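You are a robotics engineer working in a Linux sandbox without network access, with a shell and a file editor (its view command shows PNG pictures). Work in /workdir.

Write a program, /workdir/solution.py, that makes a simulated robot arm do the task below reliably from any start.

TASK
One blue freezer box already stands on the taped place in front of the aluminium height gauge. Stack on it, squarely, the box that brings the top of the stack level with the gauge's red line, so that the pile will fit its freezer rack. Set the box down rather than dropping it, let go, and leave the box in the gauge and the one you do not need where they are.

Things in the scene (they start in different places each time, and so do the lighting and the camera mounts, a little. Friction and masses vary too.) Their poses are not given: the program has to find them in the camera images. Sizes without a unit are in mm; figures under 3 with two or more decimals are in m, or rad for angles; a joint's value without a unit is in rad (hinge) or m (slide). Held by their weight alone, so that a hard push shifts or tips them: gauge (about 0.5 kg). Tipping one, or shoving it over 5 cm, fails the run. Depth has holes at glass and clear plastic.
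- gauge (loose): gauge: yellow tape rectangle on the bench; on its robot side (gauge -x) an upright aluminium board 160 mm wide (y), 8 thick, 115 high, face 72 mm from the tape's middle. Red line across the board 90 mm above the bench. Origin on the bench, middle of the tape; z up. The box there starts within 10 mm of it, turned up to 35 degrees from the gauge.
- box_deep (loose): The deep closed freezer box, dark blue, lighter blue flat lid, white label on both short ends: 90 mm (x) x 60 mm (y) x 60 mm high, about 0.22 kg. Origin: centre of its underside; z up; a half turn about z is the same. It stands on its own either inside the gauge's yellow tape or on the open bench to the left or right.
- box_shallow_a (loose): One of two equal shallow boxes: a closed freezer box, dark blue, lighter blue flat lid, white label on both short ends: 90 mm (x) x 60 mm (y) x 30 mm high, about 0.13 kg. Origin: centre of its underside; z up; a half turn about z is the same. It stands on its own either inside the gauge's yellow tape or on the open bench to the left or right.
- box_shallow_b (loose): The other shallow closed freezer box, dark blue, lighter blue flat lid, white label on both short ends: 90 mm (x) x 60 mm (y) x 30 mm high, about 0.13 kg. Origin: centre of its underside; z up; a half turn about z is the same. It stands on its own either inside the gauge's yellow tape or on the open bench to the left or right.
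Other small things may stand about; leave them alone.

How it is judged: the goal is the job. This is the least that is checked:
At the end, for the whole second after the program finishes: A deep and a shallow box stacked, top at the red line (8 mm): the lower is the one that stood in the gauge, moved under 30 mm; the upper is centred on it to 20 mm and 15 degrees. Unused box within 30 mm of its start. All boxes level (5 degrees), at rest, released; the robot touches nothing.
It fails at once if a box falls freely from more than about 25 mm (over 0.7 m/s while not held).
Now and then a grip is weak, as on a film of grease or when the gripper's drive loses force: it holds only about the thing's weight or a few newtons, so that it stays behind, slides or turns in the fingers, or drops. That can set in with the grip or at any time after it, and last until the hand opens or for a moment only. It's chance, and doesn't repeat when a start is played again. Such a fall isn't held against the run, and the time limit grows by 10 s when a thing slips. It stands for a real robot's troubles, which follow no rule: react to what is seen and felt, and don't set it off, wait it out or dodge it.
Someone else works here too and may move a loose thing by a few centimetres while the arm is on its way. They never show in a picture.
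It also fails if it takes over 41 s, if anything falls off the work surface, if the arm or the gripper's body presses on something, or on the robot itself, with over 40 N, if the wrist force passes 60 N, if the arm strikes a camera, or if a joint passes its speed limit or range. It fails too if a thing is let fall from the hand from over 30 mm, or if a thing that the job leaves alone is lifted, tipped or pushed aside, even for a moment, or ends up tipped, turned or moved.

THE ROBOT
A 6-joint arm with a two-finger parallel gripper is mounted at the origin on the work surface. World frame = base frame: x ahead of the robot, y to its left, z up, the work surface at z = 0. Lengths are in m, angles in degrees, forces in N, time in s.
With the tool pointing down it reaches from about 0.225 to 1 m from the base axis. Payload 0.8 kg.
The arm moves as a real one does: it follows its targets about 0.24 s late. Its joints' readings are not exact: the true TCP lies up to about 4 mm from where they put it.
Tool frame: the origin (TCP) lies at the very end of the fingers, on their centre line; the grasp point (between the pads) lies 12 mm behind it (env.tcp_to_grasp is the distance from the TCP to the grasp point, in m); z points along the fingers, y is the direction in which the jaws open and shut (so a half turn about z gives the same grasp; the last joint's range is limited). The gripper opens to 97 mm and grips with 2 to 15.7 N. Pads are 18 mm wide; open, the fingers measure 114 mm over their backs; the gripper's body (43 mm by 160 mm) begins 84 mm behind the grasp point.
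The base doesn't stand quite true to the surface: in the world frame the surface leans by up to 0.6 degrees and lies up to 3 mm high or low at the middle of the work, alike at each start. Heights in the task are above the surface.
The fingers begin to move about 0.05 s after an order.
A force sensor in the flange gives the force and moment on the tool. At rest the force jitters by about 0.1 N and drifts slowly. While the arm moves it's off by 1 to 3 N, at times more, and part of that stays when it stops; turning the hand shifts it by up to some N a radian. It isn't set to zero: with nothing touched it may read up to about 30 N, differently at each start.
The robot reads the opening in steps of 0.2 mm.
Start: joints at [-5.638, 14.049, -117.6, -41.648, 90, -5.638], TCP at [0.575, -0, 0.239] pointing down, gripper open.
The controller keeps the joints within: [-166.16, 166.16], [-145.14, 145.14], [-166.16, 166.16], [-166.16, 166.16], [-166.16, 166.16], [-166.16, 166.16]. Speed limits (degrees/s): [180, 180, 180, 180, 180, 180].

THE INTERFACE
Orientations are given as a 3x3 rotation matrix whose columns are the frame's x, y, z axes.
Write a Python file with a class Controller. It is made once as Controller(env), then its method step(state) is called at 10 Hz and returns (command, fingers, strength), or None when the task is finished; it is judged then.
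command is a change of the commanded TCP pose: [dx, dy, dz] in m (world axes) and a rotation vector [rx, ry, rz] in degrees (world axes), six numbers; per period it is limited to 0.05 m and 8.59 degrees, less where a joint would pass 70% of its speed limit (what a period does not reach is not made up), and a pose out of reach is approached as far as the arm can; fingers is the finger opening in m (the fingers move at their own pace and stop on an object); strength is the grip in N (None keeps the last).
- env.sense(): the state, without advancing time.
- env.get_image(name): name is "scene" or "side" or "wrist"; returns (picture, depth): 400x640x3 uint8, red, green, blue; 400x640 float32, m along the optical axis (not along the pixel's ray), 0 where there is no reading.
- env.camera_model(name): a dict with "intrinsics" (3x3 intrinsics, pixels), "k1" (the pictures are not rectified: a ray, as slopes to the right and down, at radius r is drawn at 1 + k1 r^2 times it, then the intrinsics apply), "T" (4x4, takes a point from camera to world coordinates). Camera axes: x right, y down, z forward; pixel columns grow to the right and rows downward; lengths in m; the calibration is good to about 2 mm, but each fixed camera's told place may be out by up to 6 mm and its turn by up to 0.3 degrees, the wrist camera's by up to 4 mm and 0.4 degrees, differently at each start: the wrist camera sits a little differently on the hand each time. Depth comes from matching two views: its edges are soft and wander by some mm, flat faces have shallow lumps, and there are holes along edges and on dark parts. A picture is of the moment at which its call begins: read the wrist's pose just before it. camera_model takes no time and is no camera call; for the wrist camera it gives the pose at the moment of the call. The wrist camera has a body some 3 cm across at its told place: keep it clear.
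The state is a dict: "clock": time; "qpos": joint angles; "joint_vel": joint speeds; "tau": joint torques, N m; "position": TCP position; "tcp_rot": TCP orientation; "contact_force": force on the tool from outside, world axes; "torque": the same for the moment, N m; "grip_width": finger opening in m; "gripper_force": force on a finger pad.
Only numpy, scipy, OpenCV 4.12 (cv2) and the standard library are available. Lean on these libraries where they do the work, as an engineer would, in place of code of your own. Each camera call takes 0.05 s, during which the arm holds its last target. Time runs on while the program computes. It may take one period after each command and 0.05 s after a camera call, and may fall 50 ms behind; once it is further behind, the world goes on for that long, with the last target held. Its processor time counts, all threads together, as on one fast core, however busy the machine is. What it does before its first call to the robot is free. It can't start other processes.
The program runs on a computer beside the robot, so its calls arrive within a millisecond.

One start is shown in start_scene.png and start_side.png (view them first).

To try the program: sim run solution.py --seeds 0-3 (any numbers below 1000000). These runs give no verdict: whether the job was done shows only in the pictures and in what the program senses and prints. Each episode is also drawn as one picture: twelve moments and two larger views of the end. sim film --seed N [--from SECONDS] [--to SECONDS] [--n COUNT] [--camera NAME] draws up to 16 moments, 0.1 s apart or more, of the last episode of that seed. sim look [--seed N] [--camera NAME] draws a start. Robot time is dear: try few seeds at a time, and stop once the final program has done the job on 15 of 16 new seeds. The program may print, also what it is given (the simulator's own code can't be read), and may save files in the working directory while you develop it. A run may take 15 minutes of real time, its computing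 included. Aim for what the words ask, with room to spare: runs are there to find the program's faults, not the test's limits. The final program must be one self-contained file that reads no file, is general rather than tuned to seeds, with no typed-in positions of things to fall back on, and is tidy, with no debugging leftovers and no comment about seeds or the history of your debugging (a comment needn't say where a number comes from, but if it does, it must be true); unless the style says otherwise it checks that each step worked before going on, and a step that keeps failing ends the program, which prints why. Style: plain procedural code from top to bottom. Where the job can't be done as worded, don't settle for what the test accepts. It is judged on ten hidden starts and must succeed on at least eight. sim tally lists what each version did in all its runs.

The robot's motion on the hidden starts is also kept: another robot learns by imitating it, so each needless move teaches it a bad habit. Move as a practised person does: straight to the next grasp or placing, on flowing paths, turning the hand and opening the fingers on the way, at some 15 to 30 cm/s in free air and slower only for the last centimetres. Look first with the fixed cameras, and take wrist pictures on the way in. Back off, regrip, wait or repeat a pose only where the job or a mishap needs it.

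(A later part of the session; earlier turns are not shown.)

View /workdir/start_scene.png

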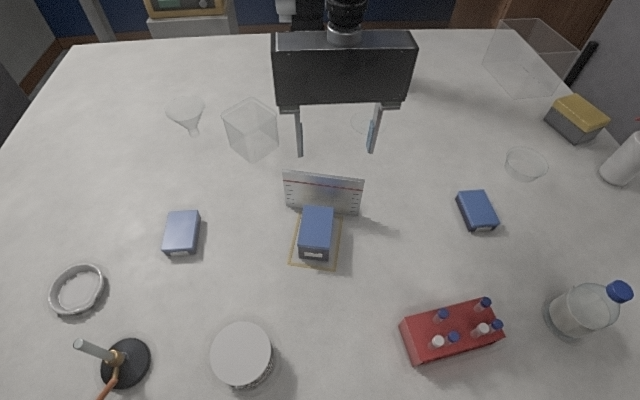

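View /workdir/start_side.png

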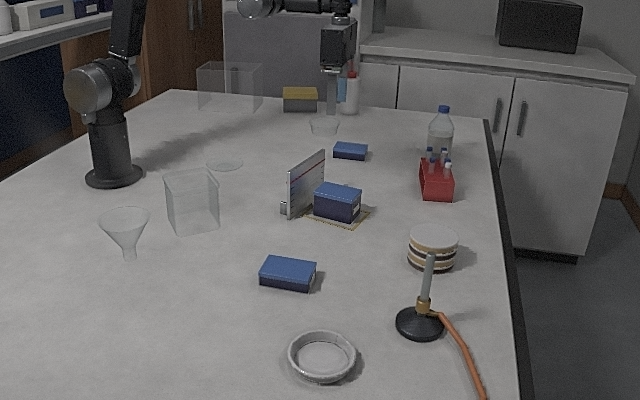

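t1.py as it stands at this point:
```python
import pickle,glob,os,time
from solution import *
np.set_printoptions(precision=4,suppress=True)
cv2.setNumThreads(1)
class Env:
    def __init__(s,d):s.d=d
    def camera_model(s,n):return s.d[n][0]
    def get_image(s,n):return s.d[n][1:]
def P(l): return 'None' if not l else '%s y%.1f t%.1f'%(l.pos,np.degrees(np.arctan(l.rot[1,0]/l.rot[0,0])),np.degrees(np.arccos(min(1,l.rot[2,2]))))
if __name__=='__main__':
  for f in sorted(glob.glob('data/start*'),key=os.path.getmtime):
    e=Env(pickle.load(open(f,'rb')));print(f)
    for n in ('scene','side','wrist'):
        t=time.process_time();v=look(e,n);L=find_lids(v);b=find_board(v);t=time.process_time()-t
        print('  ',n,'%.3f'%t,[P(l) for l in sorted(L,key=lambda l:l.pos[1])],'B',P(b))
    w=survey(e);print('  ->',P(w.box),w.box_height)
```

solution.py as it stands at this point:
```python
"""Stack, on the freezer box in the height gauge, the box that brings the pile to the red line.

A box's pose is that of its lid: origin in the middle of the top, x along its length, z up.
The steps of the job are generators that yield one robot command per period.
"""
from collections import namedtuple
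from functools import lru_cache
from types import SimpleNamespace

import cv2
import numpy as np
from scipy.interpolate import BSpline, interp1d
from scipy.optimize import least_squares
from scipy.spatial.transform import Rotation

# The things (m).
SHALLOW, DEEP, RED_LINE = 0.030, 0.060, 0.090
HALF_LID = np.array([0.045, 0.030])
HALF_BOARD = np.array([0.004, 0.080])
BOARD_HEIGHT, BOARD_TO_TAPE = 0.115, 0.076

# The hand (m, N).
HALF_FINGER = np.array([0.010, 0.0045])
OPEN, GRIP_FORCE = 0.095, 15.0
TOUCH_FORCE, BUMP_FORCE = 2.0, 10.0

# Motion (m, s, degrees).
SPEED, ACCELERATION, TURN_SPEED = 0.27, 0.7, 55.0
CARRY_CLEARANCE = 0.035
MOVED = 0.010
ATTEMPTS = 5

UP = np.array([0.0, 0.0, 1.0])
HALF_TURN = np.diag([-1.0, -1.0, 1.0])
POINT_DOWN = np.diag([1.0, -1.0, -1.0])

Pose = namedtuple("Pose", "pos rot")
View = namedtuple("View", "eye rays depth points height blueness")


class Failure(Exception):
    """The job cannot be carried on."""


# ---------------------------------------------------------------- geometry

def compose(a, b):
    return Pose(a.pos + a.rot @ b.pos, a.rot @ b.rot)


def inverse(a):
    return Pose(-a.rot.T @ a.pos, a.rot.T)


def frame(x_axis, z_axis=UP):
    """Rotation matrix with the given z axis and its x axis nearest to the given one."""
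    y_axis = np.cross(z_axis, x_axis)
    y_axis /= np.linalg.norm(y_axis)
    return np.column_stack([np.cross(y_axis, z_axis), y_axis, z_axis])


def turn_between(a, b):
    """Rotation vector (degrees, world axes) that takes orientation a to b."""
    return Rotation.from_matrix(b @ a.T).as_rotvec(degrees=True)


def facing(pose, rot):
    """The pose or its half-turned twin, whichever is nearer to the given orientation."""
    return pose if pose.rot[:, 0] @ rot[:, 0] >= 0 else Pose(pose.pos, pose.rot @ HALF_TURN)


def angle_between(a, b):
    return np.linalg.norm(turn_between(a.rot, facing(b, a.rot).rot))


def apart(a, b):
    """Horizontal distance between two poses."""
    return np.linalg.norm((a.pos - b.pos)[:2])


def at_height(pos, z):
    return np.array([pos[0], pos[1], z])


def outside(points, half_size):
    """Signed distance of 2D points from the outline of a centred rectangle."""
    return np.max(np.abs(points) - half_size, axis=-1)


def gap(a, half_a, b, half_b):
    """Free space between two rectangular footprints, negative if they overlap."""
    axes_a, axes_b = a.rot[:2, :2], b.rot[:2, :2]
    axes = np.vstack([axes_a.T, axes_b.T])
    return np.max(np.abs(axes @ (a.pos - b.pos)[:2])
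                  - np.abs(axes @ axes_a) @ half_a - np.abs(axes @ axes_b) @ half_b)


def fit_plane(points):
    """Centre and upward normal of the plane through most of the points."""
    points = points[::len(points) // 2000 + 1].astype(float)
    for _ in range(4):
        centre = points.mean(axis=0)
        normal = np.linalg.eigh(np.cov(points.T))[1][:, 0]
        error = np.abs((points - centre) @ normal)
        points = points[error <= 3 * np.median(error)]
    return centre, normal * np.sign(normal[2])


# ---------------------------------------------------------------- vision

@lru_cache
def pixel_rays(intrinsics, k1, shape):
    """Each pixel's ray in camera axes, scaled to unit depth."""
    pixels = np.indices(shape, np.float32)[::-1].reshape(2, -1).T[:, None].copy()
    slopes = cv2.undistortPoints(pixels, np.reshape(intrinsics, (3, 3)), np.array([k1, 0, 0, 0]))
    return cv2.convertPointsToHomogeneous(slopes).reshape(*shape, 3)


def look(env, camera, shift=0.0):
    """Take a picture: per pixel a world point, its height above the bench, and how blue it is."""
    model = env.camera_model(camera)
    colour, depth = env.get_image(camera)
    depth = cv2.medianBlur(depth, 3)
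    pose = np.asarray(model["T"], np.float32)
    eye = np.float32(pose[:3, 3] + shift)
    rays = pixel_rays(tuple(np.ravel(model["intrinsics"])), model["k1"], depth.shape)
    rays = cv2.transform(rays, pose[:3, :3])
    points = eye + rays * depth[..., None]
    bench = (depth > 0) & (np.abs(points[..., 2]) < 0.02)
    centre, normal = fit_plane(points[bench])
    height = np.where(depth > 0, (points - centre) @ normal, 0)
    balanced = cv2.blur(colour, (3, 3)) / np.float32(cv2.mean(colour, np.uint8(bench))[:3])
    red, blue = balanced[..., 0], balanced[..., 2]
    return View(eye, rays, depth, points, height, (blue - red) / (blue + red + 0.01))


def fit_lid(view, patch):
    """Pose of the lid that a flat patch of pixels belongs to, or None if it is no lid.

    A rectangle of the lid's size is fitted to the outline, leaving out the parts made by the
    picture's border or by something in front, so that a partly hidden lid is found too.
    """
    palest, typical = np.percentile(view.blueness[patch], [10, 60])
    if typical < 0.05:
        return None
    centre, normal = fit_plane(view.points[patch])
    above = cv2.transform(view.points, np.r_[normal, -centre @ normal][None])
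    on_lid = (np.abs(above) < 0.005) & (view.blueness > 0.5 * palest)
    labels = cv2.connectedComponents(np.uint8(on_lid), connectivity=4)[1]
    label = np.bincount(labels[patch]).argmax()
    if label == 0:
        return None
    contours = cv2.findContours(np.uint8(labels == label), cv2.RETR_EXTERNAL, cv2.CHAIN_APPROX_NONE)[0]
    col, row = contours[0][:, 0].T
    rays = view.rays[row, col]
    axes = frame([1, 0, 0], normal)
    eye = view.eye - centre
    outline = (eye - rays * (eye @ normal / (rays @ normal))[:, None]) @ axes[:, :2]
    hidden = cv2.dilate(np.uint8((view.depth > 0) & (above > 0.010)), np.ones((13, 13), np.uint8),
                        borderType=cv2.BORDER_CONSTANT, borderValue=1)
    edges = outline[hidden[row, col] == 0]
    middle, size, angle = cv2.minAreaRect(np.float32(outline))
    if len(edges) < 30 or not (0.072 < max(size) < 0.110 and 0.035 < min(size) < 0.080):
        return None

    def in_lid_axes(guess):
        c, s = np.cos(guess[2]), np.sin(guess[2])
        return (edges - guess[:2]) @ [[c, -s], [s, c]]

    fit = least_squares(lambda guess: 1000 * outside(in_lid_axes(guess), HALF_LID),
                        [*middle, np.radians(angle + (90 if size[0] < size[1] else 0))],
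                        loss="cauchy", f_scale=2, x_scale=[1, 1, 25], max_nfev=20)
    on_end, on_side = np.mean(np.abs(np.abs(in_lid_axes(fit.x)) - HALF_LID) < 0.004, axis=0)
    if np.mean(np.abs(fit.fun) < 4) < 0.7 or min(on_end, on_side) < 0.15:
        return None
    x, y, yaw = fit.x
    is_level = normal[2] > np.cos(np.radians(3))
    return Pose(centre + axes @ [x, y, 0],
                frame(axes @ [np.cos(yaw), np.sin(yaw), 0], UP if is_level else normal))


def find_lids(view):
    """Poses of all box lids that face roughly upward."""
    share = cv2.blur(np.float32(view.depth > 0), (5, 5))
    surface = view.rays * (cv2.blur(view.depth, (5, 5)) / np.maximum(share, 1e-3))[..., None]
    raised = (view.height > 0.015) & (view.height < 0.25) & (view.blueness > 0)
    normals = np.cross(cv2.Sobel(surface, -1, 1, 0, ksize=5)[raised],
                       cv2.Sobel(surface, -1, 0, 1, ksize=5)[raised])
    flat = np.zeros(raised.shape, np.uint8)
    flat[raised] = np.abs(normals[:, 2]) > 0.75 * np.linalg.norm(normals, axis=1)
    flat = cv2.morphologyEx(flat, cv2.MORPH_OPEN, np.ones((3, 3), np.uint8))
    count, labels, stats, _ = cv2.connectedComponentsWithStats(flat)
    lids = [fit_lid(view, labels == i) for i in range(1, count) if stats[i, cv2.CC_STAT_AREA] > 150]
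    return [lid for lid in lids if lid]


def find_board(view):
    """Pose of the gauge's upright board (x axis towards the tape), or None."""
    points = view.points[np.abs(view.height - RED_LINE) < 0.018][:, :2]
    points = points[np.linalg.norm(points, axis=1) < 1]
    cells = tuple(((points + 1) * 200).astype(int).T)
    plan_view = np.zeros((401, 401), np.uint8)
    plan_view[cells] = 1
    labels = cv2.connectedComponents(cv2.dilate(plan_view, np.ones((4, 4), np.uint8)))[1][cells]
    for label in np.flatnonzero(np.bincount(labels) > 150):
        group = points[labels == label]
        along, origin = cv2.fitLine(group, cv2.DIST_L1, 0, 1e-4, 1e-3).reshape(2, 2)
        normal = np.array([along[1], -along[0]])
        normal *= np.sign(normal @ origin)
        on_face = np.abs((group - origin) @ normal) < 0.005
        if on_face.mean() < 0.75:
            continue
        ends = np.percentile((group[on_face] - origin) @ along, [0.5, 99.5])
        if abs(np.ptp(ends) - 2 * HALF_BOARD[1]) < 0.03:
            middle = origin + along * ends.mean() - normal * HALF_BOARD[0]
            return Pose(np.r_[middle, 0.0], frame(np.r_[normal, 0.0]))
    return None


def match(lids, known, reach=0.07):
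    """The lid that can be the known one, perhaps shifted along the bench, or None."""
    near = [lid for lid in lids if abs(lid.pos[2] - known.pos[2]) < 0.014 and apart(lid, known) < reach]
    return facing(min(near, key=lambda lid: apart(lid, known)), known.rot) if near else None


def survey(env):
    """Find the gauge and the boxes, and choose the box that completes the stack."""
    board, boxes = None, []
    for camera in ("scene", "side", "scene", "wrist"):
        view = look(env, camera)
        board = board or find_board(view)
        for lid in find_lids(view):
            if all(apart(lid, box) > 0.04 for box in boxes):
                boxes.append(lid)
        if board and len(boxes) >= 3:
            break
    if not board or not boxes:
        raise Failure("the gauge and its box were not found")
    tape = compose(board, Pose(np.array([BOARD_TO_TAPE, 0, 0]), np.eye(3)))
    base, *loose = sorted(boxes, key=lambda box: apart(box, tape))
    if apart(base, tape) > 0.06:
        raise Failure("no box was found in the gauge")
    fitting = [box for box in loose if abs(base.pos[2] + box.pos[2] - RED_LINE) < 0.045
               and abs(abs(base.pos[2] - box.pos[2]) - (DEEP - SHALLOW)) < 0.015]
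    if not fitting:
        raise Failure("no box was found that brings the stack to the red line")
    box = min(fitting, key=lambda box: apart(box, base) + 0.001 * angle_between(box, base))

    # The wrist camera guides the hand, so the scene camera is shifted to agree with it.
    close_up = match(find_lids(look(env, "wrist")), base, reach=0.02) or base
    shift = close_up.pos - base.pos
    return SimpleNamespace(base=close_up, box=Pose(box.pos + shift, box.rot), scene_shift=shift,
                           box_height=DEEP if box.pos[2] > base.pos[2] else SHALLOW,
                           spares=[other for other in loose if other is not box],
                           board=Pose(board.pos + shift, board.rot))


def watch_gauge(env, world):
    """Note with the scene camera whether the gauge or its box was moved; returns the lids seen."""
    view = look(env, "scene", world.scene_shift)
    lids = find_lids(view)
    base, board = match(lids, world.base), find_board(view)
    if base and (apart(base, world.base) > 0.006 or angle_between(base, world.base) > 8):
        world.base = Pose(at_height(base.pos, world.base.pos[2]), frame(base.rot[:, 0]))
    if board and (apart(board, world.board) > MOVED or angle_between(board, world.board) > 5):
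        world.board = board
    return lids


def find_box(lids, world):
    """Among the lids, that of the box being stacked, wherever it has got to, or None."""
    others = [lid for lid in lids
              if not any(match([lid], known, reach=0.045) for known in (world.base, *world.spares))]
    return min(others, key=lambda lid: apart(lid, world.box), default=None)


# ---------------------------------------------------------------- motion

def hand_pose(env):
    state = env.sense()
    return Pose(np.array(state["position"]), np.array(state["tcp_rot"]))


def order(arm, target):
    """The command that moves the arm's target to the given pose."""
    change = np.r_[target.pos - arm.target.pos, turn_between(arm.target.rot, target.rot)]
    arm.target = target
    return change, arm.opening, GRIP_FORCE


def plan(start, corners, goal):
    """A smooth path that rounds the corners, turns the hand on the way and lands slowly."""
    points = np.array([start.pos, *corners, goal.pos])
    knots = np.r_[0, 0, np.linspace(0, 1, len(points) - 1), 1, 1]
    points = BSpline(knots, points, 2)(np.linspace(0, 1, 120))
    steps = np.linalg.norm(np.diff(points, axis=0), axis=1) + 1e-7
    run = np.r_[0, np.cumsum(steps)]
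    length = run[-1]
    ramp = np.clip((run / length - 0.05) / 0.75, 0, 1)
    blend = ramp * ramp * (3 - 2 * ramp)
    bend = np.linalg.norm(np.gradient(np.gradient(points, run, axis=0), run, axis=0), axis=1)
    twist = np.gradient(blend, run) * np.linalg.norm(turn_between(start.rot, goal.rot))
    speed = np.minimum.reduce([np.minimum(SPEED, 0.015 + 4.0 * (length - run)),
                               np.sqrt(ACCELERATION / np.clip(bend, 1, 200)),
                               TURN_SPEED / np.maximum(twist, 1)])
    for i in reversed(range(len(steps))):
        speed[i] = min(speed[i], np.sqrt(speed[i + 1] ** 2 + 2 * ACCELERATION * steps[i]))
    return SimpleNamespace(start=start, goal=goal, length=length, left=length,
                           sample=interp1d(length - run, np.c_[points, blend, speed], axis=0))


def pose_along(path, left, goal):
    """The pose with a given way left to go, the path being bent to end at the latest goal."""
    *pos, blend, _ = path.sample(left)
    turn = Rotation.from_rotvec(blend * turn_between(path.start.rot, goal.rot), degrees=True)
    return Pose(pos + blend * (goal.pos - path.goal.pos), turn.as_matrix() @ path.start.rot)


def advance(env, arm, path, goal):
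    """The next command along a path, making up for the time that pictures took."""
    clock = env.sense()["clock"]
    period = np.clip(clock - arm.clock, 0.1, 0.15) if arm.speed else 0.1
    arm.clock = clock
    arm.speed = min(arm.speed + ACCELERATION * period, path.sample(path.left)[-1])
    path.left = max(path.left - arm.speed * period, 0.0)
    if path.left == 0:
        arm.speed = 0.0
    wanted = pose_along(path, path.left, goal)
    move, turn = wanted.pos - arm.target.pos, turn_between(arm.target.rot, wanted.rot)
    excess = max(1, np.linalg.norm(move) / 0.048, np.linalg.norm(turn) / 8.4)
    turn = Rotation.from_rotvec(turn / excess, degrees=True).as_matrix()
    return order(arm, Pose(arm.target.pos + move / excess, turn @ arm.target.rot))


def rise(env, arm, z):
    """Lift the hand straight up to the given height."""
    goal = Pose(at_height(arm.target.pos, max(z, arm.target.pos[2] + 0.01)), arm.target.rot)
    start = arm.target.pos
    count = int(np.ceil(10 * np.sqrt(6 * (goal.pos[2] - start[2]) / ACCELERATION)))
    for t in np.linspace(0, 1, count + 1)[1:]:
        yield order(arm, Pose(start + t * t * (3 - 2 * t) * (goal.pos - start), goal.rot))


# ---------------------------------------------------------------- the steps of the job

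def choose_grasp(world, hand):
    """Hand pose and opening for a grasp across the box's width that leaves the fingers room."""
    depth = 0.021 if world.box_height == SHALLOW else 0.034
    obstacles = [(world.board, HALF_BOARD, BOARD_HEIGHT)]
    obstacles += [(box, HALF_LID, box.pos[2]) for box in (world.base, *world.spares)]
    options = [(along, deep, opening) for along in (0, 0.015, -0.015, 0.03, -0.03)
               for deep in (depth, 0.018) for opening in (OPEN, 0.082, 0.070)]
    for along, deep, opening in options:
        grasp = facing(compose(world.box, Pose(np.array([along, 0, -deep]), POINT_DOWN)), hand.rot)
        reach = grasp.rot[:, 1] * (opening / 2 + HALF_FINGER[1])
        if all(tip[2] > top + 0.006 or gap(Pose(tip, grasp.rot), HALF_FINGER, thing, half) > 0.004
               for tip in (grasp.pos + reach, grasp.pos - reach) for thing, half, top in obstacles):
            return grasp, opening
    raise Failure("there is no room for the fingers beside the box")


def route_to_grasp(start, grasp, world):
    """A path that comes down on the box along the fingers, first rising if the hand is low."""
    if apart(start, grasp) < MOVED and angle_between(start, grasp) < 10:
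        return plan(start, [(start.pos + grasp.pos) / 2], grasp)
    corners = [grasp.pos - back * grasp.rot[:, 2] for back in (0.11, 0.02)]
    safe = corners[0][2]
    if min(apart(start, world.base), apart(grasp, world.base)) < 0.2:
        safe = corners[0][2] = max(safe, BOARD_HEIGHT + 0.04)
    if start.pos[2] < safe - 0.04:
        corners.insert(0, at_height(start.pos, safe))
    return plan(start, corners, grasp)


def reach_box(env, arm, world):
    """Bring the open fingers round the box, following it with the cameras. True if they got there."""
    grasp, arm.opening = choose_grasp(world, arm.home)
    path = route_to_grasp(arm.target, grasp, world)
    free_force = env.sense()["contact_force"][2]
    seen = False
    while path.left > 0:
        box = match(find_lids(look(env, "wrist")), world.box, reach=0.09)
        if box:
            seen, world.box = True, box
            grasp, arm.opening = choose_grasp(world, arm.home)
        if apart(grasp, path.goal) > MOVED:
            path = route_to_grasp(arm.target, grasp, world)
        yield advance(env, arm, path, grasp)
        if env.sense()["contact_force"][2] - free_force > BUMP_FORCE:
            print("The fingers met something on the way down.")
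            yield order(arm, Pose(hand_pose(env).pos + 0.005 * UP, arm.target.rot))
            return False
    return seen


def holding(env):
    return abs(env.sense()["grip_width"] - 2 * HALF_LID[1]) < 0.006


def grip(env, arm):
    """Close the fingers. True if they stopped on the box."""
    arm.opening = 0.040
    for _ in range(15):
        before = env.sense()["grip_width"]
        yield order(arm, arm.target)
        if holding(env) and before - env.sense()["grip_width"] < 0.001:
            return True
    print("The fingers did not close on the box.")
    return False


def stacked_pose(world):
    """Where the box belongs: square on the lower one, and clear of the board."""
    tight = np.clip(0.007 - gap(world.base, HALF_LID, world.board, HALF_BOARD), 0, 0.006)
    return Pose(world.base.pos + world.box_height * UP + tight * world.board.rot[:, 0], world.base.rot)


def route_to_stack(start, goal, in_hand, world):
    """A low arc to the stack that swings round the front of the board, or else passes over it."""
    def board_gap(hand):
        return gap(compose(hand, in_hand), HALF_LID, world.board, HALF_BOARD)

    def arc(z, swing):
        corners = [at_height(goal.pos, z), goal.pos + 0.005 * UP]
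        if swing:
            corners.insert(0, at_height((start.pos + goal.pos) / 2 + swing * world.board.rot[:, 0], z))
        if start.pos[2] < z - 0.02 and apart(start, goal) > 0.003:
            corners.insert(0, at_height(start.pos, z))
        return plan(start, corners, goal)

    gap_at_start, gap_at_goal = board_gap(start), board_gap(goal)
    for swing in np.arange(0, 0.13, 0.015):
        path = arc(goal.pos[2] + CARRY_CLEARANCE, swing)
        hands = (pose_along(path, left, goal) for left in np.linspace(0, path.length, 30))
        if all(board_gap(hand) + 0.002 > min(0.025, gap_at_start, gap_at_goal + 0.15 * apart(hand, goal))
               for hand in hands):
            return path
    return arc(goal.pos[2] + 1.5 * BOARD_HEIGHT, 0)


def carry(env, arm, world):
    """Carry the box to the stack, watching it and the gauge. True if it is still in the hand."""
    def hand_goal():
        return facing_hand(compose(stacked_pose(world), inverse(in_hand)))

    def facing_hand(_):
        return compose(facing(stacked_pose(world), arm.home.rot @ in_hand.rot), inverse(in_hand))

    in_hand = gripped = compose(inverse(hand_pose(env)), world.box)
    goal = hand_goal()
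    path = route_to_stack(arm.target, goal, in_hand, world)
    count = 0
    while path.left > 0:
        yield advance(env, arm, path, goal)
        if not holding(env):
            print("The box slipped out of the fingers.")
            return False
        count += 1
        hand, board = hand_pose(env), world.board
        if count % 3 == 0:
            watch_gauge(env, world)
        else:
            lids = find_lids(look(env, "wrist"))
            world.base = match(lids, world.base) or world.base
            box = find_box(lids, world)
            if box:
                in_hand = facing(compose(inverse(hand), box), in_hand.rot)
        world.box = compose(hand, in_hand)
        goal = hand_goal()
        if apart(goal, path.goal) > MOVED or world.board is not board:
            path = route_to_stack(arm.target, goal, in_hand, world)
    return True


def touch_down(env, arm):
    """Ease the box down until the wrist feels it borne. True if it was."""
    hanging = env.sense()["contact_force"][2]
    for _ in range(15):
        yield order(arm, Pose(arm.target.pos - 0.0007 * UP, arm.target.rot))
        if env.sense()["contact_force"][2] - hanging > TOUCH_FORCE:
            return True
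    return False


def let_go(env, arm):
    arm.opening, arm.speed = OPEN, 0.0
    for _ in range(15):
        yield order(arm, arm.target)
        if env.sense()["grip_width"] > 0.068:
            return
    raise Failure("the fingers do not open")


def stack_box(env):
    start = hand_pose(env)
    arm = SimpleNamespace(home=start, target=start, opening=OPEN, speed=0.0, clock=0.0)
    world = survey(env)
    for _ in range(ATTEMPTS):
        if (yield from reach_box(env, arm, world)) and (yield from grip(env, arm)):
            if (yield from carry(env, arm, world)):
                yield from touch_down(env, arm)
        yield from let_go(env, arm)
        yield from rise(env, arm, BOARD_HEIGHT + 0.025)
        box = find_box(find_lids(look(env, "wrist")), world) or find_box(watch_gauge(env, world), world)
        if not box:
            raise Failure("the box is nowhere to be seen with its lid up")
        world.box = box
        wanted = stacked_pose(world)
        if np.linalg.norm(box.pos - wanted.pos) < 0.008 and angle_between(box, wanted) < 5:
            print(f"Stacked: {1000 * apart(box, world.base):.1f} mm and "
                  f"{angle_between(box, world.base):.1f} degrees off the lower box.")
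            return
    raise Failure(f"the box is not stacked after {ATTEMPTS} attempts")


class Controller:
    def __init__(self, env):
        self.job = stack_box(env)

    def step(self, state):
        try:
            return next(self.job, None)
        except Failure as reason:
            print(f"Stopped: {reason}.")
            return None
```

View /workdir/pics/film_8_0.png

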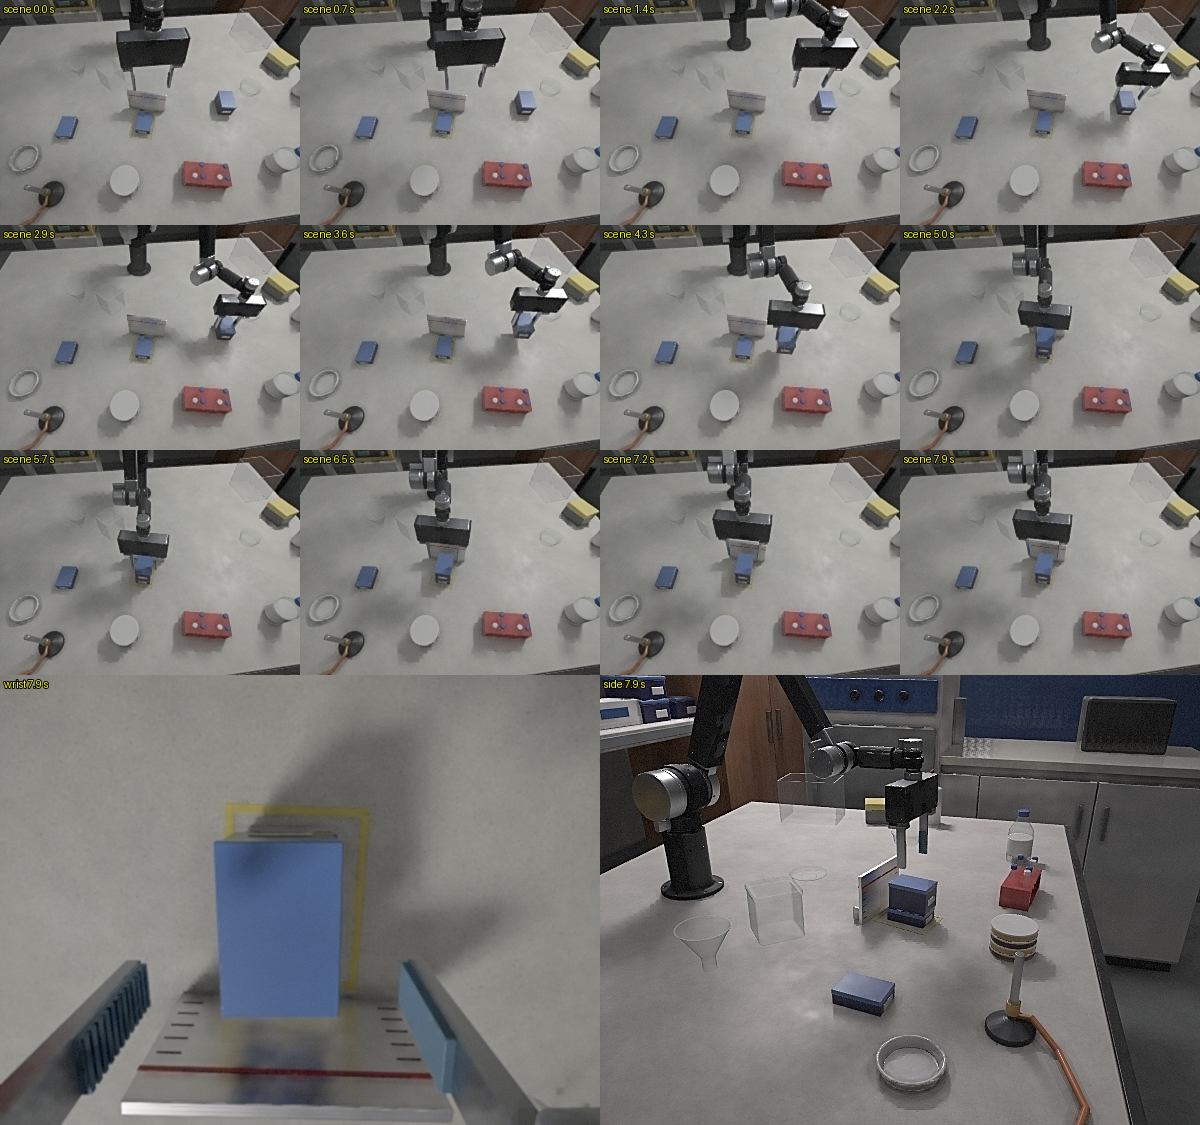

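```bash
cd /workdir; sim run dev.py --seeds 2-9 | grep -v drawn
```

```text
seed 2: ran (8.02 s, 0.12 s of it while the program computed)
  peaks (forces smoothed over 0.04 s; joint_speed as a share of its limit): {'wrist_N': 8.27, 'joint_speed': 0.37}
  printed:
    base [526.6 -26.9  31.8] y3.8 t0.0 box [488.  314.1  65.7] y-26.2 t0.0 board [448.7  -8.9   3.9] y-14.3 t0.0 gap 23.8
    Stacked: 1.0 mm and 0.2 degrees off the lower box.
    tag 0.926098
seed 3: ran (7.72 s, 0.12 s of it while the program computed)
  peaks (forces smoothed over 0.04 s; joint_speed as a share of its limit): {'wrist_N': 8.21, 'joint_speed': 0.17}
  printed:
    base [506.  -35.6  33.2] y13.0 t0.0 box [ 510.3 -305.1   62.2] y-5.3 t0.0 board [432.6 -38.    4.8] y3.1 t0.0 gap 19.9
    Stacked: 0.3 mm and 0.1 degrees off the lower box.
    tag 0.925317
seed 4: ran (7.56 s, 0.06 s of it while the program computed)
  peaks (forces smoothed over 0.04 s; joint_speed as a share of its limit): {'wrist_N': 8.96, 'joint_speed': 0.31}
  printed:
    base [596.2  -3.4  60.2] y-23.1 t0.0 box [ 509.3 -291.4   27.8] y0.3 t0.0 board [519.   15.7  -4.2] y-14.3 t0.0 gap 26.5
    Stacked: 0.9 mm and 0.1 degrees off the lower box.
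    tag 0.922889
seed 5: ran (8.11 s, 0.06 s of it while the program computed)
  peaks (forces smoothed over 0.04 s; joint_speed as a share of its limit): {'wrist_N': 7.5, 'joint_speed': 0.3}
  printed:
    base [579.8  31.2  31.5] y-7.9 t0.0 box [468.8 334.2  62.2] y-20.6 t0.0 board [506.4  40.   -3.3] y-7.3 t0.0 gap 24.6
    Stacked: 1.2 mm and 0.4 degrees off the lower box.
    tag 0.913121
seed 6: ran (7.57 s, 0.07 s of it while the program computed)
  peaks (forces smoothed over 0.04 s; joint_speed as a share of its limit): {'wrist_N': 7.2, 'joint_speed': 0.29}
  printed:
    base [559.3 -22.3  35.5] y8.3 t0.0 box [534.4 276.7  68. ] y-8.9 t0.0 board [476.7 -18.1   3.8] y-4.3 t0.0 gap 28.2
    Stacked: 0.3 mm and 0.2 degrees off the lower box.
    tag 0.908423
seed 7: ran (8.01 s, 0.06 s of it while the program computed)
  peaks (forces smoothed over 0.04 s; joint_speed as a share of its limit): {'wrist_N': 7.34, 'joint_speed': 0.16}
  printed:
    base [560.9  48.   33.8] y2.0 t0.0 box [ 487.4 -315.5   62. ] y1.0 t0.0 board [484.5  58.3   5.4] y-9.8 t0.0 gap 22.9
    Stacked: 0.4 mm and 0.0 degrees off the lower box.
    tag 0.901148
seed 8: ran (7.66 s, 0.06 s of it while the program computed)
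  peaks (forces smoothed over 0.04 s; joint_speed as a share of its limit): {'wrist_N': 7.6, 'joint_speed': 0.16}
  printed:
    base [537.2  54.5  33.7] y-1.8 t0.0 box [472.6 304.8  64. ] y5.2 t0.0 board [454.1  43.4   6.4] y9.9 t0.0 gap 29.6
    Stacked: 0.7 mm and 0.2 degrees off the lower box.
    tag 0.940207
seed 9: ran (7.85 s, 0.05 s of it while the program computed)
  peaks (forces smoothed over 0.04 s; joint_speed as a share of its limit): {'wrist_N': 7.89, 'joint_speed': 0.21}
  printed:
    base [590.2 -26.8  63.8] y21.6 t0.0 box [ 462.6 -290.7   30.8] y8.0 t0.0 board [511.4 -45.3   3.5] y9.5 t0.0 gap 26.5
    Stacked: 1.3 mm and 0.0 degrees off the lower box.
    tag 0.914393
8 run
```

```bash
cd /workdir; for f in data/log_*; do echo $f $(grep carry $f | grep -o ' g[0-9.]*' | sort -u | tr -d '\n') $(grep carry $f | grep 'w:' | grep -o 'H\[[^]]*\]' | sed -n '1p;$p'); done
cat > t2.py <<'E'
from t1 import *
for f in sorted(glob.glob('data/fr_*')):
    FR=pickle.load(open(f,'rb'));A=[];B=[]
    for t,n,m,c,d in FR:
        v=look(Env({n:(m,c,d)}),n); bench=(d>0)&(abs(v.points[...,2])<.02); bal=c/c[bench].mean(0)
        for l in find_lids(v):
            q=(v.points-l.pos)@l.rot; o=outside(q[...,:2],HALF_LID)
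            for k,L in (((o<-.005)&(abs(q[...,2])<.004),A),((abs(abs(q[...,1])-.03)<.003)&(abs(q[...,0])<.04)&(abs(q[...,0])>.015)&(q[...,2]<-.012)&(q[...,2]>-.05)&(v.height>.012),B)):
                if k.sum()>150: r,g,b=bal[k].mean(0);L.append([(g-r)/(b-r),g,(b-r)/(b+r)])
    print('lid',np.min(A,0),np.max(A,0),'side',*((np.min(B,0),np.max(B,0)) if B else ()))
E
python3 t2.py
```

```text
data/log_0.901148.txt g15.0 H[ 0. 0.5 -31.8] H[ 0.1 0.4 -31.7]
data/log_0.906728.txt g15.0 H[ 1.4 2.8 -32.4] H[ 1. 2.9 -32.4]
data/log_0.908423.txt g15.0 H[ 0.6 2.7 -32.2] H[ 0.6 2.8 -32.2]
data/log_0.909690.txt g15.0 H[ 0.1 -1.1 -18.9] H[ -0.4 -1.1 -18.9]
data/log_0.913121.txt g15.0 H[ -0.5 2.6 -31.7] H[ -1.3 2.5 -31.7]
data/log_0.914393.txt g15.0 H[ -0.8 3.1 -18.8] H[ -1.1 3. -18.8]
data/log_0.922889.txt g15.0 H[ -0.1 1.6 -18.3] H[ -0.6 1.4 -18.2]
data/log_0.925317.txt g15.0 H[ -0. 1.6 -31.5] H[ 0.1 1.6 -31.5]
data/log_0.926098.txt g15.0 H[ -0.4 2.1 -31.8] H[ -0.5 2.1 -31.7]
data/log_0.940207.txt g15.0 H[ -0.3 0. -31.8] H[ -0.7 0.2 -31.7]
lid [0.3066 0.5843 0.1703] [0.3436 0.79   0.3345] side [-0.0417  0.2719  0.0411] [0.2757 0.8112 0.1279]
lid [0.2854 0.5743 0.1408] [0.3318 1.0833 0.3212] side [-0.0597  0.2335  0.0506] [0.2749 0.5954 0.1526]
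lid [0.3158 0.5306 0.1603] [0.3519 0.767  0.2999] side [-0.0918  0.2545  0.0376] [0.1912 0.7448 0.0996]
lid [0.2974 0.5603 0.1033] [0.3507 0.9713 0.3016] side [0.0168 0.2699 0.0466] [0.2327 0.6689 0.132 ]
lid [0.2952 0.4145 0.1656] [0.341  0.9199 0.3206] side [-0.3985  0.3094  0.0188] [0.1781 0.5322 0.1213]
lid [0.2929 0.5677 0.1895] [0.3292 0.954  0.3207] side [0.0637 0.3227 0.0727] [0.2472 0.5506 0.1077]
lid [0.3298 0.4493 0.1738] [0.3719 0.7811 0.3188] side [-0.2426  0.309  -0.0221] [0.7024 0.6439 0.0874]
lid [0.3313 0.5536 0.2658] [0.3442 0.787  0.3439] side [-0.1593  0.18    0.0673] [0.1048 0.7168 0.2015]
lid [0.3379 0.3865 0.2447] [0.3556 0.7315 0.3272] side [-0.0883  0.2136  0.0423] [0.2015 0.5229 0.1936]
lid [0.253  0.4911 0.0935] [0.3299 1.1338 0.3313] side [-0.0279  0.2452  0.0365] [0.2526 0.7997 0.1678]
```

```bash
cd /workdir; cat > edit.py <<'E'
s=open('solution.py').read()
def rep(a,b):
    global s
    assert s.count(a)==1,a
    s=s.replace(a,b)
rep('import least_squares','import least_squares, linear_sum_assignment')
rep('"eye rays depth points height blueness"','"eye rays depth points bench height colour blueness"')
rep('''HALF_FINGER = np.array([0.010, 0.0045])
''','''HALF_FINGER = np.array([0.010, 0.0045])
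HALF_PALM, FINGER_LENGTH = np.array([0.022, 0.080]), 0.096
''')
rep('''CARRY_CLEARANCE = 0.035
MOVED = 0.010
''','''MAX_MOVE, MAX_TURN = 0.048, 8.4     # per command
CARRY_CLEARANCE = 0.032             # under the carried box
MOVED = 0.010                       # a goal that shifts further gets a new path
''')
rep('''    bench = (depth > 0) & (np.abs(points[..., 2]) < 0.02)
    centre, normal = fit_plane(points[bench])
    height = np.where(depth > 0, (points - centre) @ normal, 0)
    balanced = cv2.blur(colour, (3, 3)) / np.float32(cv2.mean(colour, np.uint8(bench))[:3])
    red, blue = balanced[..., 0], balanced[..., 2]
    return View(eye, rays, depth, points, height, (blue - red) / (blue + red + 0.01))
''','''    low = (depth > 0) & (np.abs(points[..., 2]) < 0.02)
    bench = fit_plane(points[low])
    height = np.where(depth > 0, height_above(bench, points), 0)
    colour = cv2.blur(colour, (3, 3)) / np.float32(cv2.mean(colour, np.uint8(low))[:3])
    red, blue = colour[..., 0], colour[..., 2]
    return View(eye, rays, depth, points, bench, height, colour, (blue - red) / (blue + red + 0.01))
''')
rep('''per pixel a world point, its height above the bench, and how blue it is.''','''per pixel a world point, and its height and colour relative to the bench.''')
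rep('''    return centre, normal * np.sign(normal[2])
''','''    return centre, normal * np.sign(normal[2])


def height_above(plane, points):
    centre, normal = plane
    return points @ normal - centre @ normal
''')
rep('''    if typical < 0.05:
        return None
    centre, normal = fit_plane(view.points[patch])
    above = cv2.transform(view.points, np.r_[normal, -centre @ normal][None])
''','''    red, green, blue = view.colour[patch].mean(axis=0)
    if typical < 0.05 or green - red < 0.16 * (blue - red):     # grey, or the navy of a box's side
        return None
    centre, normal = fit_plane(view.points[patch])
    above = height_above((centre, normal), view.points)
''')
s=s[:s.index('def match(')]+'''def survey(env):
    """Find the gauge and the boxes, and choose the box that completes the stack."""
    board, boxes = None, []
    for camera in ("scene", "side", "scene", "wrist"):
        view = look(env, camera)
        board = board or find_board(view)
        for lid in find_lids(view):
            size = min((SHALLOW, DEEP), key=lambda size: abs(size - height_above(view.bench, lid.pos)))
            if all(apart(lid, box.lid) > 0.04 for box in boxes):
                boxes.append(SimpleNamespace(lid=lid, height=size))
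        if board and len(boxes) >= 3:
            break
    if not board or not boxes:
        raise Failure("the gauge and its box were not found")
    tape = Pose(board.pos + BOARD_TO_TAPE * board.rot[:, 0], board.rot)
    base, *loose = sorted(boxes, key=lambda box: apart(box.lid, tape))
    if apart(base.lid, tape) > 0.06:
        raise Failure("no box was found in the gauge")
    chosen = next((box for box in loose if np.isclose(base.height + box.height, RED_LINE)), None)
    if not chosen:
        raise Failure("no box was found that brings the stack to the red line")

    # The wrist camera guides the hand, so the scene camera is shifted to agree with it.
    close_up = next((lid for lid in find_lids(look(env, "wrist")) if apart(lid, base.lid) < 0.02), base.lid)
    shift = Pose(close_up.pos - base.lid.pos, np.eye(3))
    return SimpleNamespace(base=close_up, box=compose(shift, chosen.lid), box_height=chosen.height,
                           spares=[compose(shift, box.lid) for box in loose if box is not chosen],
                           board=compose(shift, board), scene_shift=shift.pos)


def observe(env, world, camera):
    """Update the standing things from one picture; returns the box being stacked, if it shows."""
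    close = camera == "wrist"
    view = look(env, camera, world.scene_shift if camera == "scene" else 0.0)
    lids = find_lids(view)

    def updated(known, seen):
        changed = close or apart(seen, known) > 0.007 or angle_between(seen, known) > 8
        return Pose(seen.pos, frame(seen.rot[:, 0])) if changed else known

    # The box being stacked may be anywhere; the others can only have been pushed a little way.
    standing = [world.base, *world.spares]
    cost = np.full((len(lids), len(standing) + 1), 10.0)
    for i, lid in enumerate(lids):
        cost[i, -1] = np.linalg.norm(lid.pos - world.box.pos)
        for j, known in enumerate(standing):
            if abs(lid.pos[2] - known.pos[2]) < 0.012 and apart(lid, known) < 0.08:
                cost[i, j] = 1.5 * apart(lid, known)
    box = None
    for i, j in zip(*linear_sum_assignment(cost)):
        if j == len(standing):
            box = lids[i]
        elif cost[i, j] < 1:
            standing[j] = updated(standing[j], lids[i])
    world.base, *world.spares = standing
    if camera == "scene":
        world.board = updated(world.board, find_board(view) or world.board)
    return box


# ---------------------------------------------------------------- motion

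def hand_pose(env):
    state = env.sense()
    return Pose(np.array(state["position"]), np.array(state["tcp_rot"]))


def upward_force(env):
    return env.sense()["contact_force"][2]


def order(arm, pose):
    """The command that moves the arm's target to the pose, or as near as one period allows."""
    move, turn = pose.pos - arm.target.pos, turn_between(arm.target.rot, pose.rot)
    share = 1 / max(1, np.linalg.norm(move) / MAX_MOVE, np.linalg.norm(turn) / MAX_TURN)
    arm.target = Pose(arm.target.pos + share * move, turned(arm.target.rot, share * turn))
    return share * np.r_[move, turn], arm.opening, GRIP_FORCE


def stop_descent(env, arm):
    """The command that takes the target, which runs ahead of the hand, back up above it."""
    arm.speed = 0.0
    z = max(arm.target.pos[2], hand_pose(env).pos[2] + 0.005)
    return order(arm, Pose(at_height(arm.target.pos, z), arm.target.rot))


'''+s[s.index('def plan('):s.index('def pose_along(')]+'''def pose_along(path, left, goal):
    """The pose with a given way left to go, the path being bent to end at the latest goal."""
    *pos, blend, _ = path.sample(left)
    return Pose(pos + blend * (goal.pos - path.goal.pos),
                turned(path.start.rot, blend * turn_between(path.start.rot, goal.rot)))


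def advance(env, arm, path, goal):
    """The next command along a path, making up for the time that a picture took."""
    clock = env.sense()["clock"]
    period = np.clip(clock - arm.clock, 0.1, 0.15) if arm.speed else 0.1
    speed = min(arm.speed + ACCELERATION * period, path.sample(path.left)[-1])
    path.left = max(path.left - speed * period, 0.0)
    arm.clock, arm.speed = clock, speed if path.left else 0.0
    return order(arm, pose_along(path, path.left, goal))


def rise(arm, z):
    """Lift the hand straight up to the given height."""
    start = arm.target
    lift = max(z - start.pos[2], 0.01)
    periods = int(np.ceil(10 * np.sqrt(4 * lift / ACCELERATION)))
    for t in np.linspace(0, 1, periods + 1)[1:]:
        yield order(arm, Pose(start.pos + ease(t) * lift * UP, start.rot))


# ---------------------------------------------------------------- picking

def obstacles(world):
    """Pose, half size and top of the board, the spare box and (last) the box in the gauge."""
    boxes = [(box, HALF_LID, box.pos[2]) for box in (*world.spares, world.base)]
    return [(world.board, HALF_BOARD, BOARD_HEIGHT), *boxes]


def choose_grasp(world, home):
    """Hand pose and opening for a grasp across the box's width that leaves the hand room."""
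    full_depth = 0.023 if world.box_height == SHALLOW else 0.036
    for along, depth, opening in product((0, 0.015, -0.015, 0.03, -0.03), (full_depth, 0.016),
                                         (OPEN, 0.082, 0.070)):
        grasp = facing(compose(world.box, Pose(np.array([along, 0, -depth]), POINT_DOWN)), home.rot)
        reach = grasp.rot[:, 1] * (opening / 2 + HALF_FINGER[1])
        parts = [(grasp.pos + reach, HALF_FINGER), (grasp.pos - reach, HALF_FINGER),
                 (grasp.pos - FINGER_LENGTH * grasp.rot[:, 2], HALF_PALM)]
        if all(pos[2] > top + 0.006 or gap(Pose(pos, grasp.rot), size, thing, half) > 0.004
               for pos, size in parts for thing, half, top in obstacles(world)):
            return grasp, opening
    raise Failure("there is no room for the fingers beside the box")


def route_to_grasp(start, grasp, world):
    """A path that comes down on the box along the fingers, first rising if the hand is low."""
    if apart(start, grasp) < MOVED and angle_between(start, grasp) < 10:
        return plan(start, [(start.pos + grasp.pos) / 2], grasp)
    safe = world.box.pos[2] + 0.04
    if min(apart(start, world.base), apart(grasp, world.base)) < 0.18:
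        safe = max(safe, BOARD_HEIGHT + 0.025)
    hover = max(safe, min(start.pos[2], grasp.pos[2] + 0.12)) - grasp.pos[2]
    corners = [grasp.pos - back * grasp.rot[:, 2] for back in (hover, 0.25 * hover)]
    if start.pos[2] < safe - 0.01:
        corners = [at_height(start.pos, safe - 0.01), at_height(start.pos, safe), *corners]
    return plan(start, corners, grasp)


def reach_box(env, arm, world):
    """Bring the open fingers round the box, following it with the cameras. True if they got there."""
    grasp, arm.opening = choose_grasp(world, arm.home)
    path = route_to_grasp(arm.target, grasp, world)
    free_force = upward_force(env)
    camera = "wrist"
    while path.left > 0:
        yield advance(env, arm, path, grasp)
        if upward_force(env) - free_force > BUMP_FORCE:
            print("The fingers met something on the way down.")
            yield stop_descent(env, arm)
            return False
        box = observe(env, world, camera)
        camera = "scene" if camera == "wrist" and not box else "wrist"
        if box:
            world.box = facing(box, world.box.rot)
            grasp, arm.opening = choose_grasp(world, arm.home)
        if apart(grasp, path.goal) > MOVED:
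            print("The box was moved; following it.")
            if arm.target.pos[2] < world.box.pos[2] + 0.02:
                yield stop_descent(env, arm)
            path = route_to_grasp(arm.target, grasp, world)
    return True


def holding(env):
    return abs(env.sense()["grip_width"] - 2 * HALF_LID[1]) < 0.006


def gripping_firmly(env):
    return holding(env) and env.sense()["gripper_force"] > GRIP_FORCE / 2


def grip(env, arm):
    """Close the fingers. True if they press on the box."""
    arm.opening = 0.045
    for _ in range(8):
        yield order(arm, arm.target)
        if gripping_firmly(env):
            return True
    print("The fingers got no firm hold of the box.")
    return False


# ---------------------------------------------------------------- placing

def stacked_pose(world):
    """Where the box belongs: square on the lower one, and clear of the board."""
    tight = np.clip(0.007 - gap(world.base, HALF_LID, world.board, HALF_BOARD), 0, 0.006)
    return Pose(world.base.pos + world.box_height * UP + tight * world.board.rot[:, 0], world.base.rot)


def hand_for(place, in_hand, home):
    """The hand pose that puts the held box at a place, leaning a little if the box has turned."""
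    rot = compose(facing(place, home.rot @ in_hand.rot), inverse(in_hand)).rot
    upright = frame(rot[:, 0], -UP)
    lean = turn_between(upright, rot)
    rot = turned(upright, lean / max(1, np.linalg.norm(lean) / MAX_LEAN))
    return Pose(place.pos - rot @ in_hand.pos, rot)


def route_to_stack(start, goal, in_hand, world):
    """A low arc to the stack that swings round the front of the board, or else passes over it."""
    def room(hand, things):
        return min(gap(compose(hand, in_hand), HALF_LID, thing, half) for thing, half, _ in things)

    def arc(level, swing):
        top = level + CARRY_CLEARANCE
        hemmed_in = room(start, obstacles(world)) < 0.06
        corners = [at_height(start.pos, z) for z in ([level, top] if hemmed_in else [top])
                   if start.pos[2] < z - 0.015]
        if swing:
            corners.append(at_height((start.pos + goal.pos) / 2 + swing * world.board.rot[:, 0], top))
        return plan(start, [*corners, at_height(goal.pos, top), at_height(goal.pos, level + 0.008)], goal)

    in_the_way = obstacles(world)[:-1]
    margin, final_margin = min(0.025, room(start, in_the_way)), room(goal, in_the_way)
    for swing in np.arange(0, 0.13, 0.02):
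        path = arc(goal.pos[2], swing)
        hands = (pose_along(path, left, goal) for left in np.linspace(0, path.length, 24))
        if all(room(hand, in_the_way) + 0.002 > min(margin, final_margin + 0.1 * apart(hand, goal))
               for hand in hands):
            return path
    return arc(goal.pos[2] + BOARD_HEIGHT - world.base.pos[2], 0)


def carry(env, arm, world):
    """Carry the box to the stack and set it down, watching it and the gauge on the way.

    A box that begins to slide over open bench is set down there, to be gripped afresh.
    """
    in_hand = gripped = compose(inverse(hand_pose(env)), world.box)
    goal = hand_for(stacked_pose(world), in_hand, arm.home)
    path = route_to_stack(arm.target, goal, in_hand, world)
    cameras = cycle(("wrist", "wrist", "scene"))
    forces, refuge = [], None
    while path.left > 0:
        yield advance(env, arm, path, goal)
        if not holding(env):
            print("The box slipped out of the fingers.")
            arm.opening = OPEN
            yield stop_descent(env, arm)
            return
        forces.append(upward_force(env))
        if forces[-1] - np.median(forces) > BUMP_FORCE:
            yield order(arm, Pose(at_height(arm.target.pos, hand_pose(env).pos[2]), arm.target.rot))
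            return

        camera, hand, board = next(cameras), hand_pose(env), world.board
        world.box = compose(hand, in_hand)
        box = observe(env, world, camera)
        if box and camera == "wrist":
            in_hand = facing(compose(inverse(hand), box), in_hand.rot)
        sliding = (in_hand.pos[2] - gripped.pos[2] > 0.005 or angle_between(in_hand, gripped) > 8
                   or not gripping_firmly(env))
        ahead = compose(arm.target, in_hand)
        if sliding and not refuge and all(gap(ahead, HALF_LID, thing, half) > 0.035
                                          for thing, half, _ in obstacles(world)):
            print("The grip is weak; setting the box down to grip it again.")
            lid_z = world.base.pos[2] - RED_LINE + 2 * world.box_height
            refuge = Pose(at_height(ahead.pos, lid_z), frame(ahead.rot[:, 0]))
            goal = hand_for(refuge, in_hand, arm.home)
            path = plan(arm.target, [(arm.target.pos + goal.pos) / 2], goal)
        goal = hand_for(refuge or stacked_pose(world), in_hand, arm.home)
        if not refuge and (apart(goal, path.goal) > MOVED or goal.pos[2] - path.goal.pos[2] > MOVED
                           or world.board is not board):
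            path = route_to_stack(arm.target, goal, in_hand, world)
    yield from touch_down(env, arm, np.median(forces))


def touch_down(env, arm, hanging_force):
    """Ease the box down until the wrist feels that it is borne."""
    for _ in range(25):
        yield order(arm, Pose(arm.target.pos - 0.0006 * UP, arm.target.rot))
        support = upward_force(env) - hanging_force
        caught_up = hand_pose(env).pos[2] - arm.target.pos[2] < 0.005
        if support > (TOUCH_FORCE if caught_up else 2.5 * TOUCH_FORCE) or not holding(env):
            return
    raise Failure("nothing was felt under the box")


def let_go(env, arm):
    """Open the fingers until they are clear of the box."""
    arm.opening, arm.speed = max(arm.opening, RELEASED), 0.0
    for _ in range(15):
        yield order(arm, arm.target)
        if env.sense()["grip_width"] > 0.068:
            return
    raise Failure("the fingers do not open")


def withdraw_and_look(env, arm, world):
    """Lift the open hand above the board's top and see where the box is."""
    for z in (BOARD_HEIGHT + 0.025, BOARD_HEIGHT + 0.12):
        yield from rise(arm, z)
        for camera in ("wrist", "scene", "side"):
            yield order(arm, arm.target)
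            box = observe(env, world, camera)
            if box:
                return box
    raise Failure("the box is nowhere to be seen with its lid up")


# ---------------------------------------------------------------- the job

def stack_box(env):
    home = hand_pose(env)
    arm = SimpleNamespace(home=home, target=home, opening=OPEN, speed=0.0, clock=0.0)
    world = survey(env)
    for _ in range(ATTEMPTS):
        if (yield from reach_box(env, arm, world)) and (yield from grip(env, arm)):
            yield from carry(env, arm, world)
        yield from let_go(env, arm)

        # A box that is off the stack but still between the fingers is gripped again from here.
        if apart(arm.target, world.base) > 0.06:
            box = observe(env, world, "wrist")
            if box and apart(box, arm.target) < MOVED and abs(box.pos[2] - world.box_height) < 0.012:
                world.box = box
                continue

        world.box = yield from withdraw_and_look(env, arm, world)
        wanted = stacked_pose(world)
        if np.linalg.norm(world.box.pos - wanted.pos) < 0.008 and angle_between(world.box, wanted) < 4:
            print(f"Stacked, {1000 * apart(world.box, world.base):.1f} mm and "
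                  f"{angle_between(world.box, world.base):.1f} degrees off the lower box.")
            return
    raise Failure(f"the box is not stacked after {ATTEMPTS} attempts")


'''+s[s.index('class Controller'):]
rep('from types','from itertools import cycle, product\nfrom types')
rep('OPEN, GRIP_FORCE = 0.095, 15.0\nTOUCH_FORCE, BUMP_FORCE = 2.0, 10.0','OPEN, RELEASED = 0.095, 0.085\nGRIP_FORCE, TOUCH_FORCE, BUMP_FORCE = 15.0, 1.8, 10.0')
rep('ATTEMPTS = 5','MAX_LEAN = 15.0                     # of the hand when placing\nATTEMPTS = 5')
rep('''    ramp = np.clip((run / length - 0.05) / 0.75, 0, 1)
    blend = ramp * ramp * (3 - 2 * ramp)
''','''    blend = ease((run / length - 0.05) / 0.75)
''')
rep('''def facing(''','''def turned(rot, turn):
    return Rotation.from_rotvec(turn, degrees=True).as_matrix() @ rot


def ease(t):
    """Smooth step from 0 to 1."""
    t = np.clip(t, 0, 1)
    return t * t * (3 - 2 * t)


def facing(''')
open('solution.py','w').write(s)
E
python3 edit.py && python3 t1.py | grep -e '->'
cat > fault_tail.py <<'E'

_C2=Controller
class Controller(_C2):
    n=0
    def step(s,st):
        r=_C2.step(s,st)
        if r is None: return r
        if not hasattr(s,'done'):
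            if s.phase in('carry','touch_down'):
                s.n+=1
                if s.n>=AT: r=(r[0],r[1],2.0) if KIND=='weak' else (r[0],0.064 if s.n<AT+2 else r[1],r[2])
            elif s.n: s.done=1
        return r
E
cat > f.sh <<'E'
(cat solution.py log_tail.py fault_tail.py; echo "KIND='$1';AT=$2") > fault.py; sim run fault.py --seeds $3 | grep -v '^[0-9]* run'
E
sh f.sh weak 1 0; sh f.sh weak 5 2; sh f.sh drop 5 4
```

```text
  -> [ 0.5103 -0.305   0.0622] y-5.3 t0.0 0.06
  -> [0.4879 0.314  0.0657] y-26.2 t0.0 0.06
  -> [0.5197 0.2751 0.0357] y-2.9 t0.0 0.03
  -> [0.5189 0.334  0.0663] y-8.9 t0.0 0.06
  -> [0.4689 0.3344 0.0621] y-20.6 t0.0 0.06
  -> [ 0.5094 -0.2913  0.0279] y0.3 t0.0 0.03
seed 0: ran (7.0 s)
  peaks (forces smoothed over 0.04 s; joint_speed as a share of its limit): {'wrist_N': 4.47, 'joint_speed': 0.24}
  printed:
    base [566.5 -28.2  33.2] y-14.0 t0.0 box [518.8 333.9  66.3] y-8.9 t0.0 board [487.3  -9.1  -3.6] y-16.9 t0.0 gap 30.8
    The grip is weak; setting the box down to grip it again.
    Stopped: nothing was felt under the box.
    tag 0.906728
seed 0 drawn, picture: /workdir/pics/film_17_0.png
seed 2: stopped at 8.75 s: the program stopped with an error, or used up its computing time (8.75 s)
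  peaks (forces smoothed over 0.04 s; joint_speed as a share of its limit): {'wrist_N': 6.81, 'joint_speed': 0.34}
  printed:
    Traceback (most recent call last):
      File "/workdir/fault.py", line 645, in step
        r=_C2.step(s,st)
      File "/workdir/fault.py", line 638, in step
        open('data/log_%s.txt'%tag,'w').write('\n'.join(s.log)+'\n'); pickle.dump(FR,open('data/fr_%s.pkl'%tag,'wb'))
                                                                      ~~~~~~~~~~~^^^^^^^^^^^^^^^^^^^^^^^^^^^^^^^^^^^^
    OSError: [Errno 27] File too large
    base [526.6 -26.9  31.8] y3.9 t0.0 box [488.  314.1  65.6] y-26.2 t0.0 board [448.7  -8.9   3.8] y-14.3 t0.0 gap 23.8
    The grip is weak; setting the box down to grip it again.
    Stacked, 1.9 mm and 0.1 degrees off the lower box.
    tag 0.926098
seed 2 drawn, picture: /workdir/pics/film_18_2.png
seed 4: stopped at 10.25 s: the program stopped with an error, or used up its computing time (10.25 s, 0.05 s of it while the program computed)
  peaks (forces smoothed over 0.04 s; joint_speed as a share of its limit): {'wrist_N': 6.0, 'joint_speed': 0.3}
  printed:
    Traceback (most recent call last):
      File "/workdir/fault.py", line 645, in step
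        r=_C2.step(s,st)
      File "/workdir/fault.py", line 638, in step
        open('data/log_%s.txt'%tag,'w').write('\n'.join(s.log)+'\n'); pickle.dump(FR,open('data/fr_%s.pkl'%tag,'wb'))
                                                                      ~~~~~~~~~~~^^^^^^^^^^^^^^^^^^^^^^^^^^^^^^^^^^^^
    OSError: [Errno 27] File too large
    base [596.2  -3.3  60.3] y-23.6 t0.0 box [ 509.3 -291.4   27.9] y0.3 t0.0 board [519.   15.8  -4.2] y-14.3 t0.0 gap 26.3
    The grip is weak; setting the box down to grip it again.
    The box slipped out of the fingers.
    Stacked, 0.6 mm and 0.2 degrees off the lower box.
    tag 0.922889
seed 4 drawn, picture: /workdir/pics/film_19_4.png
```

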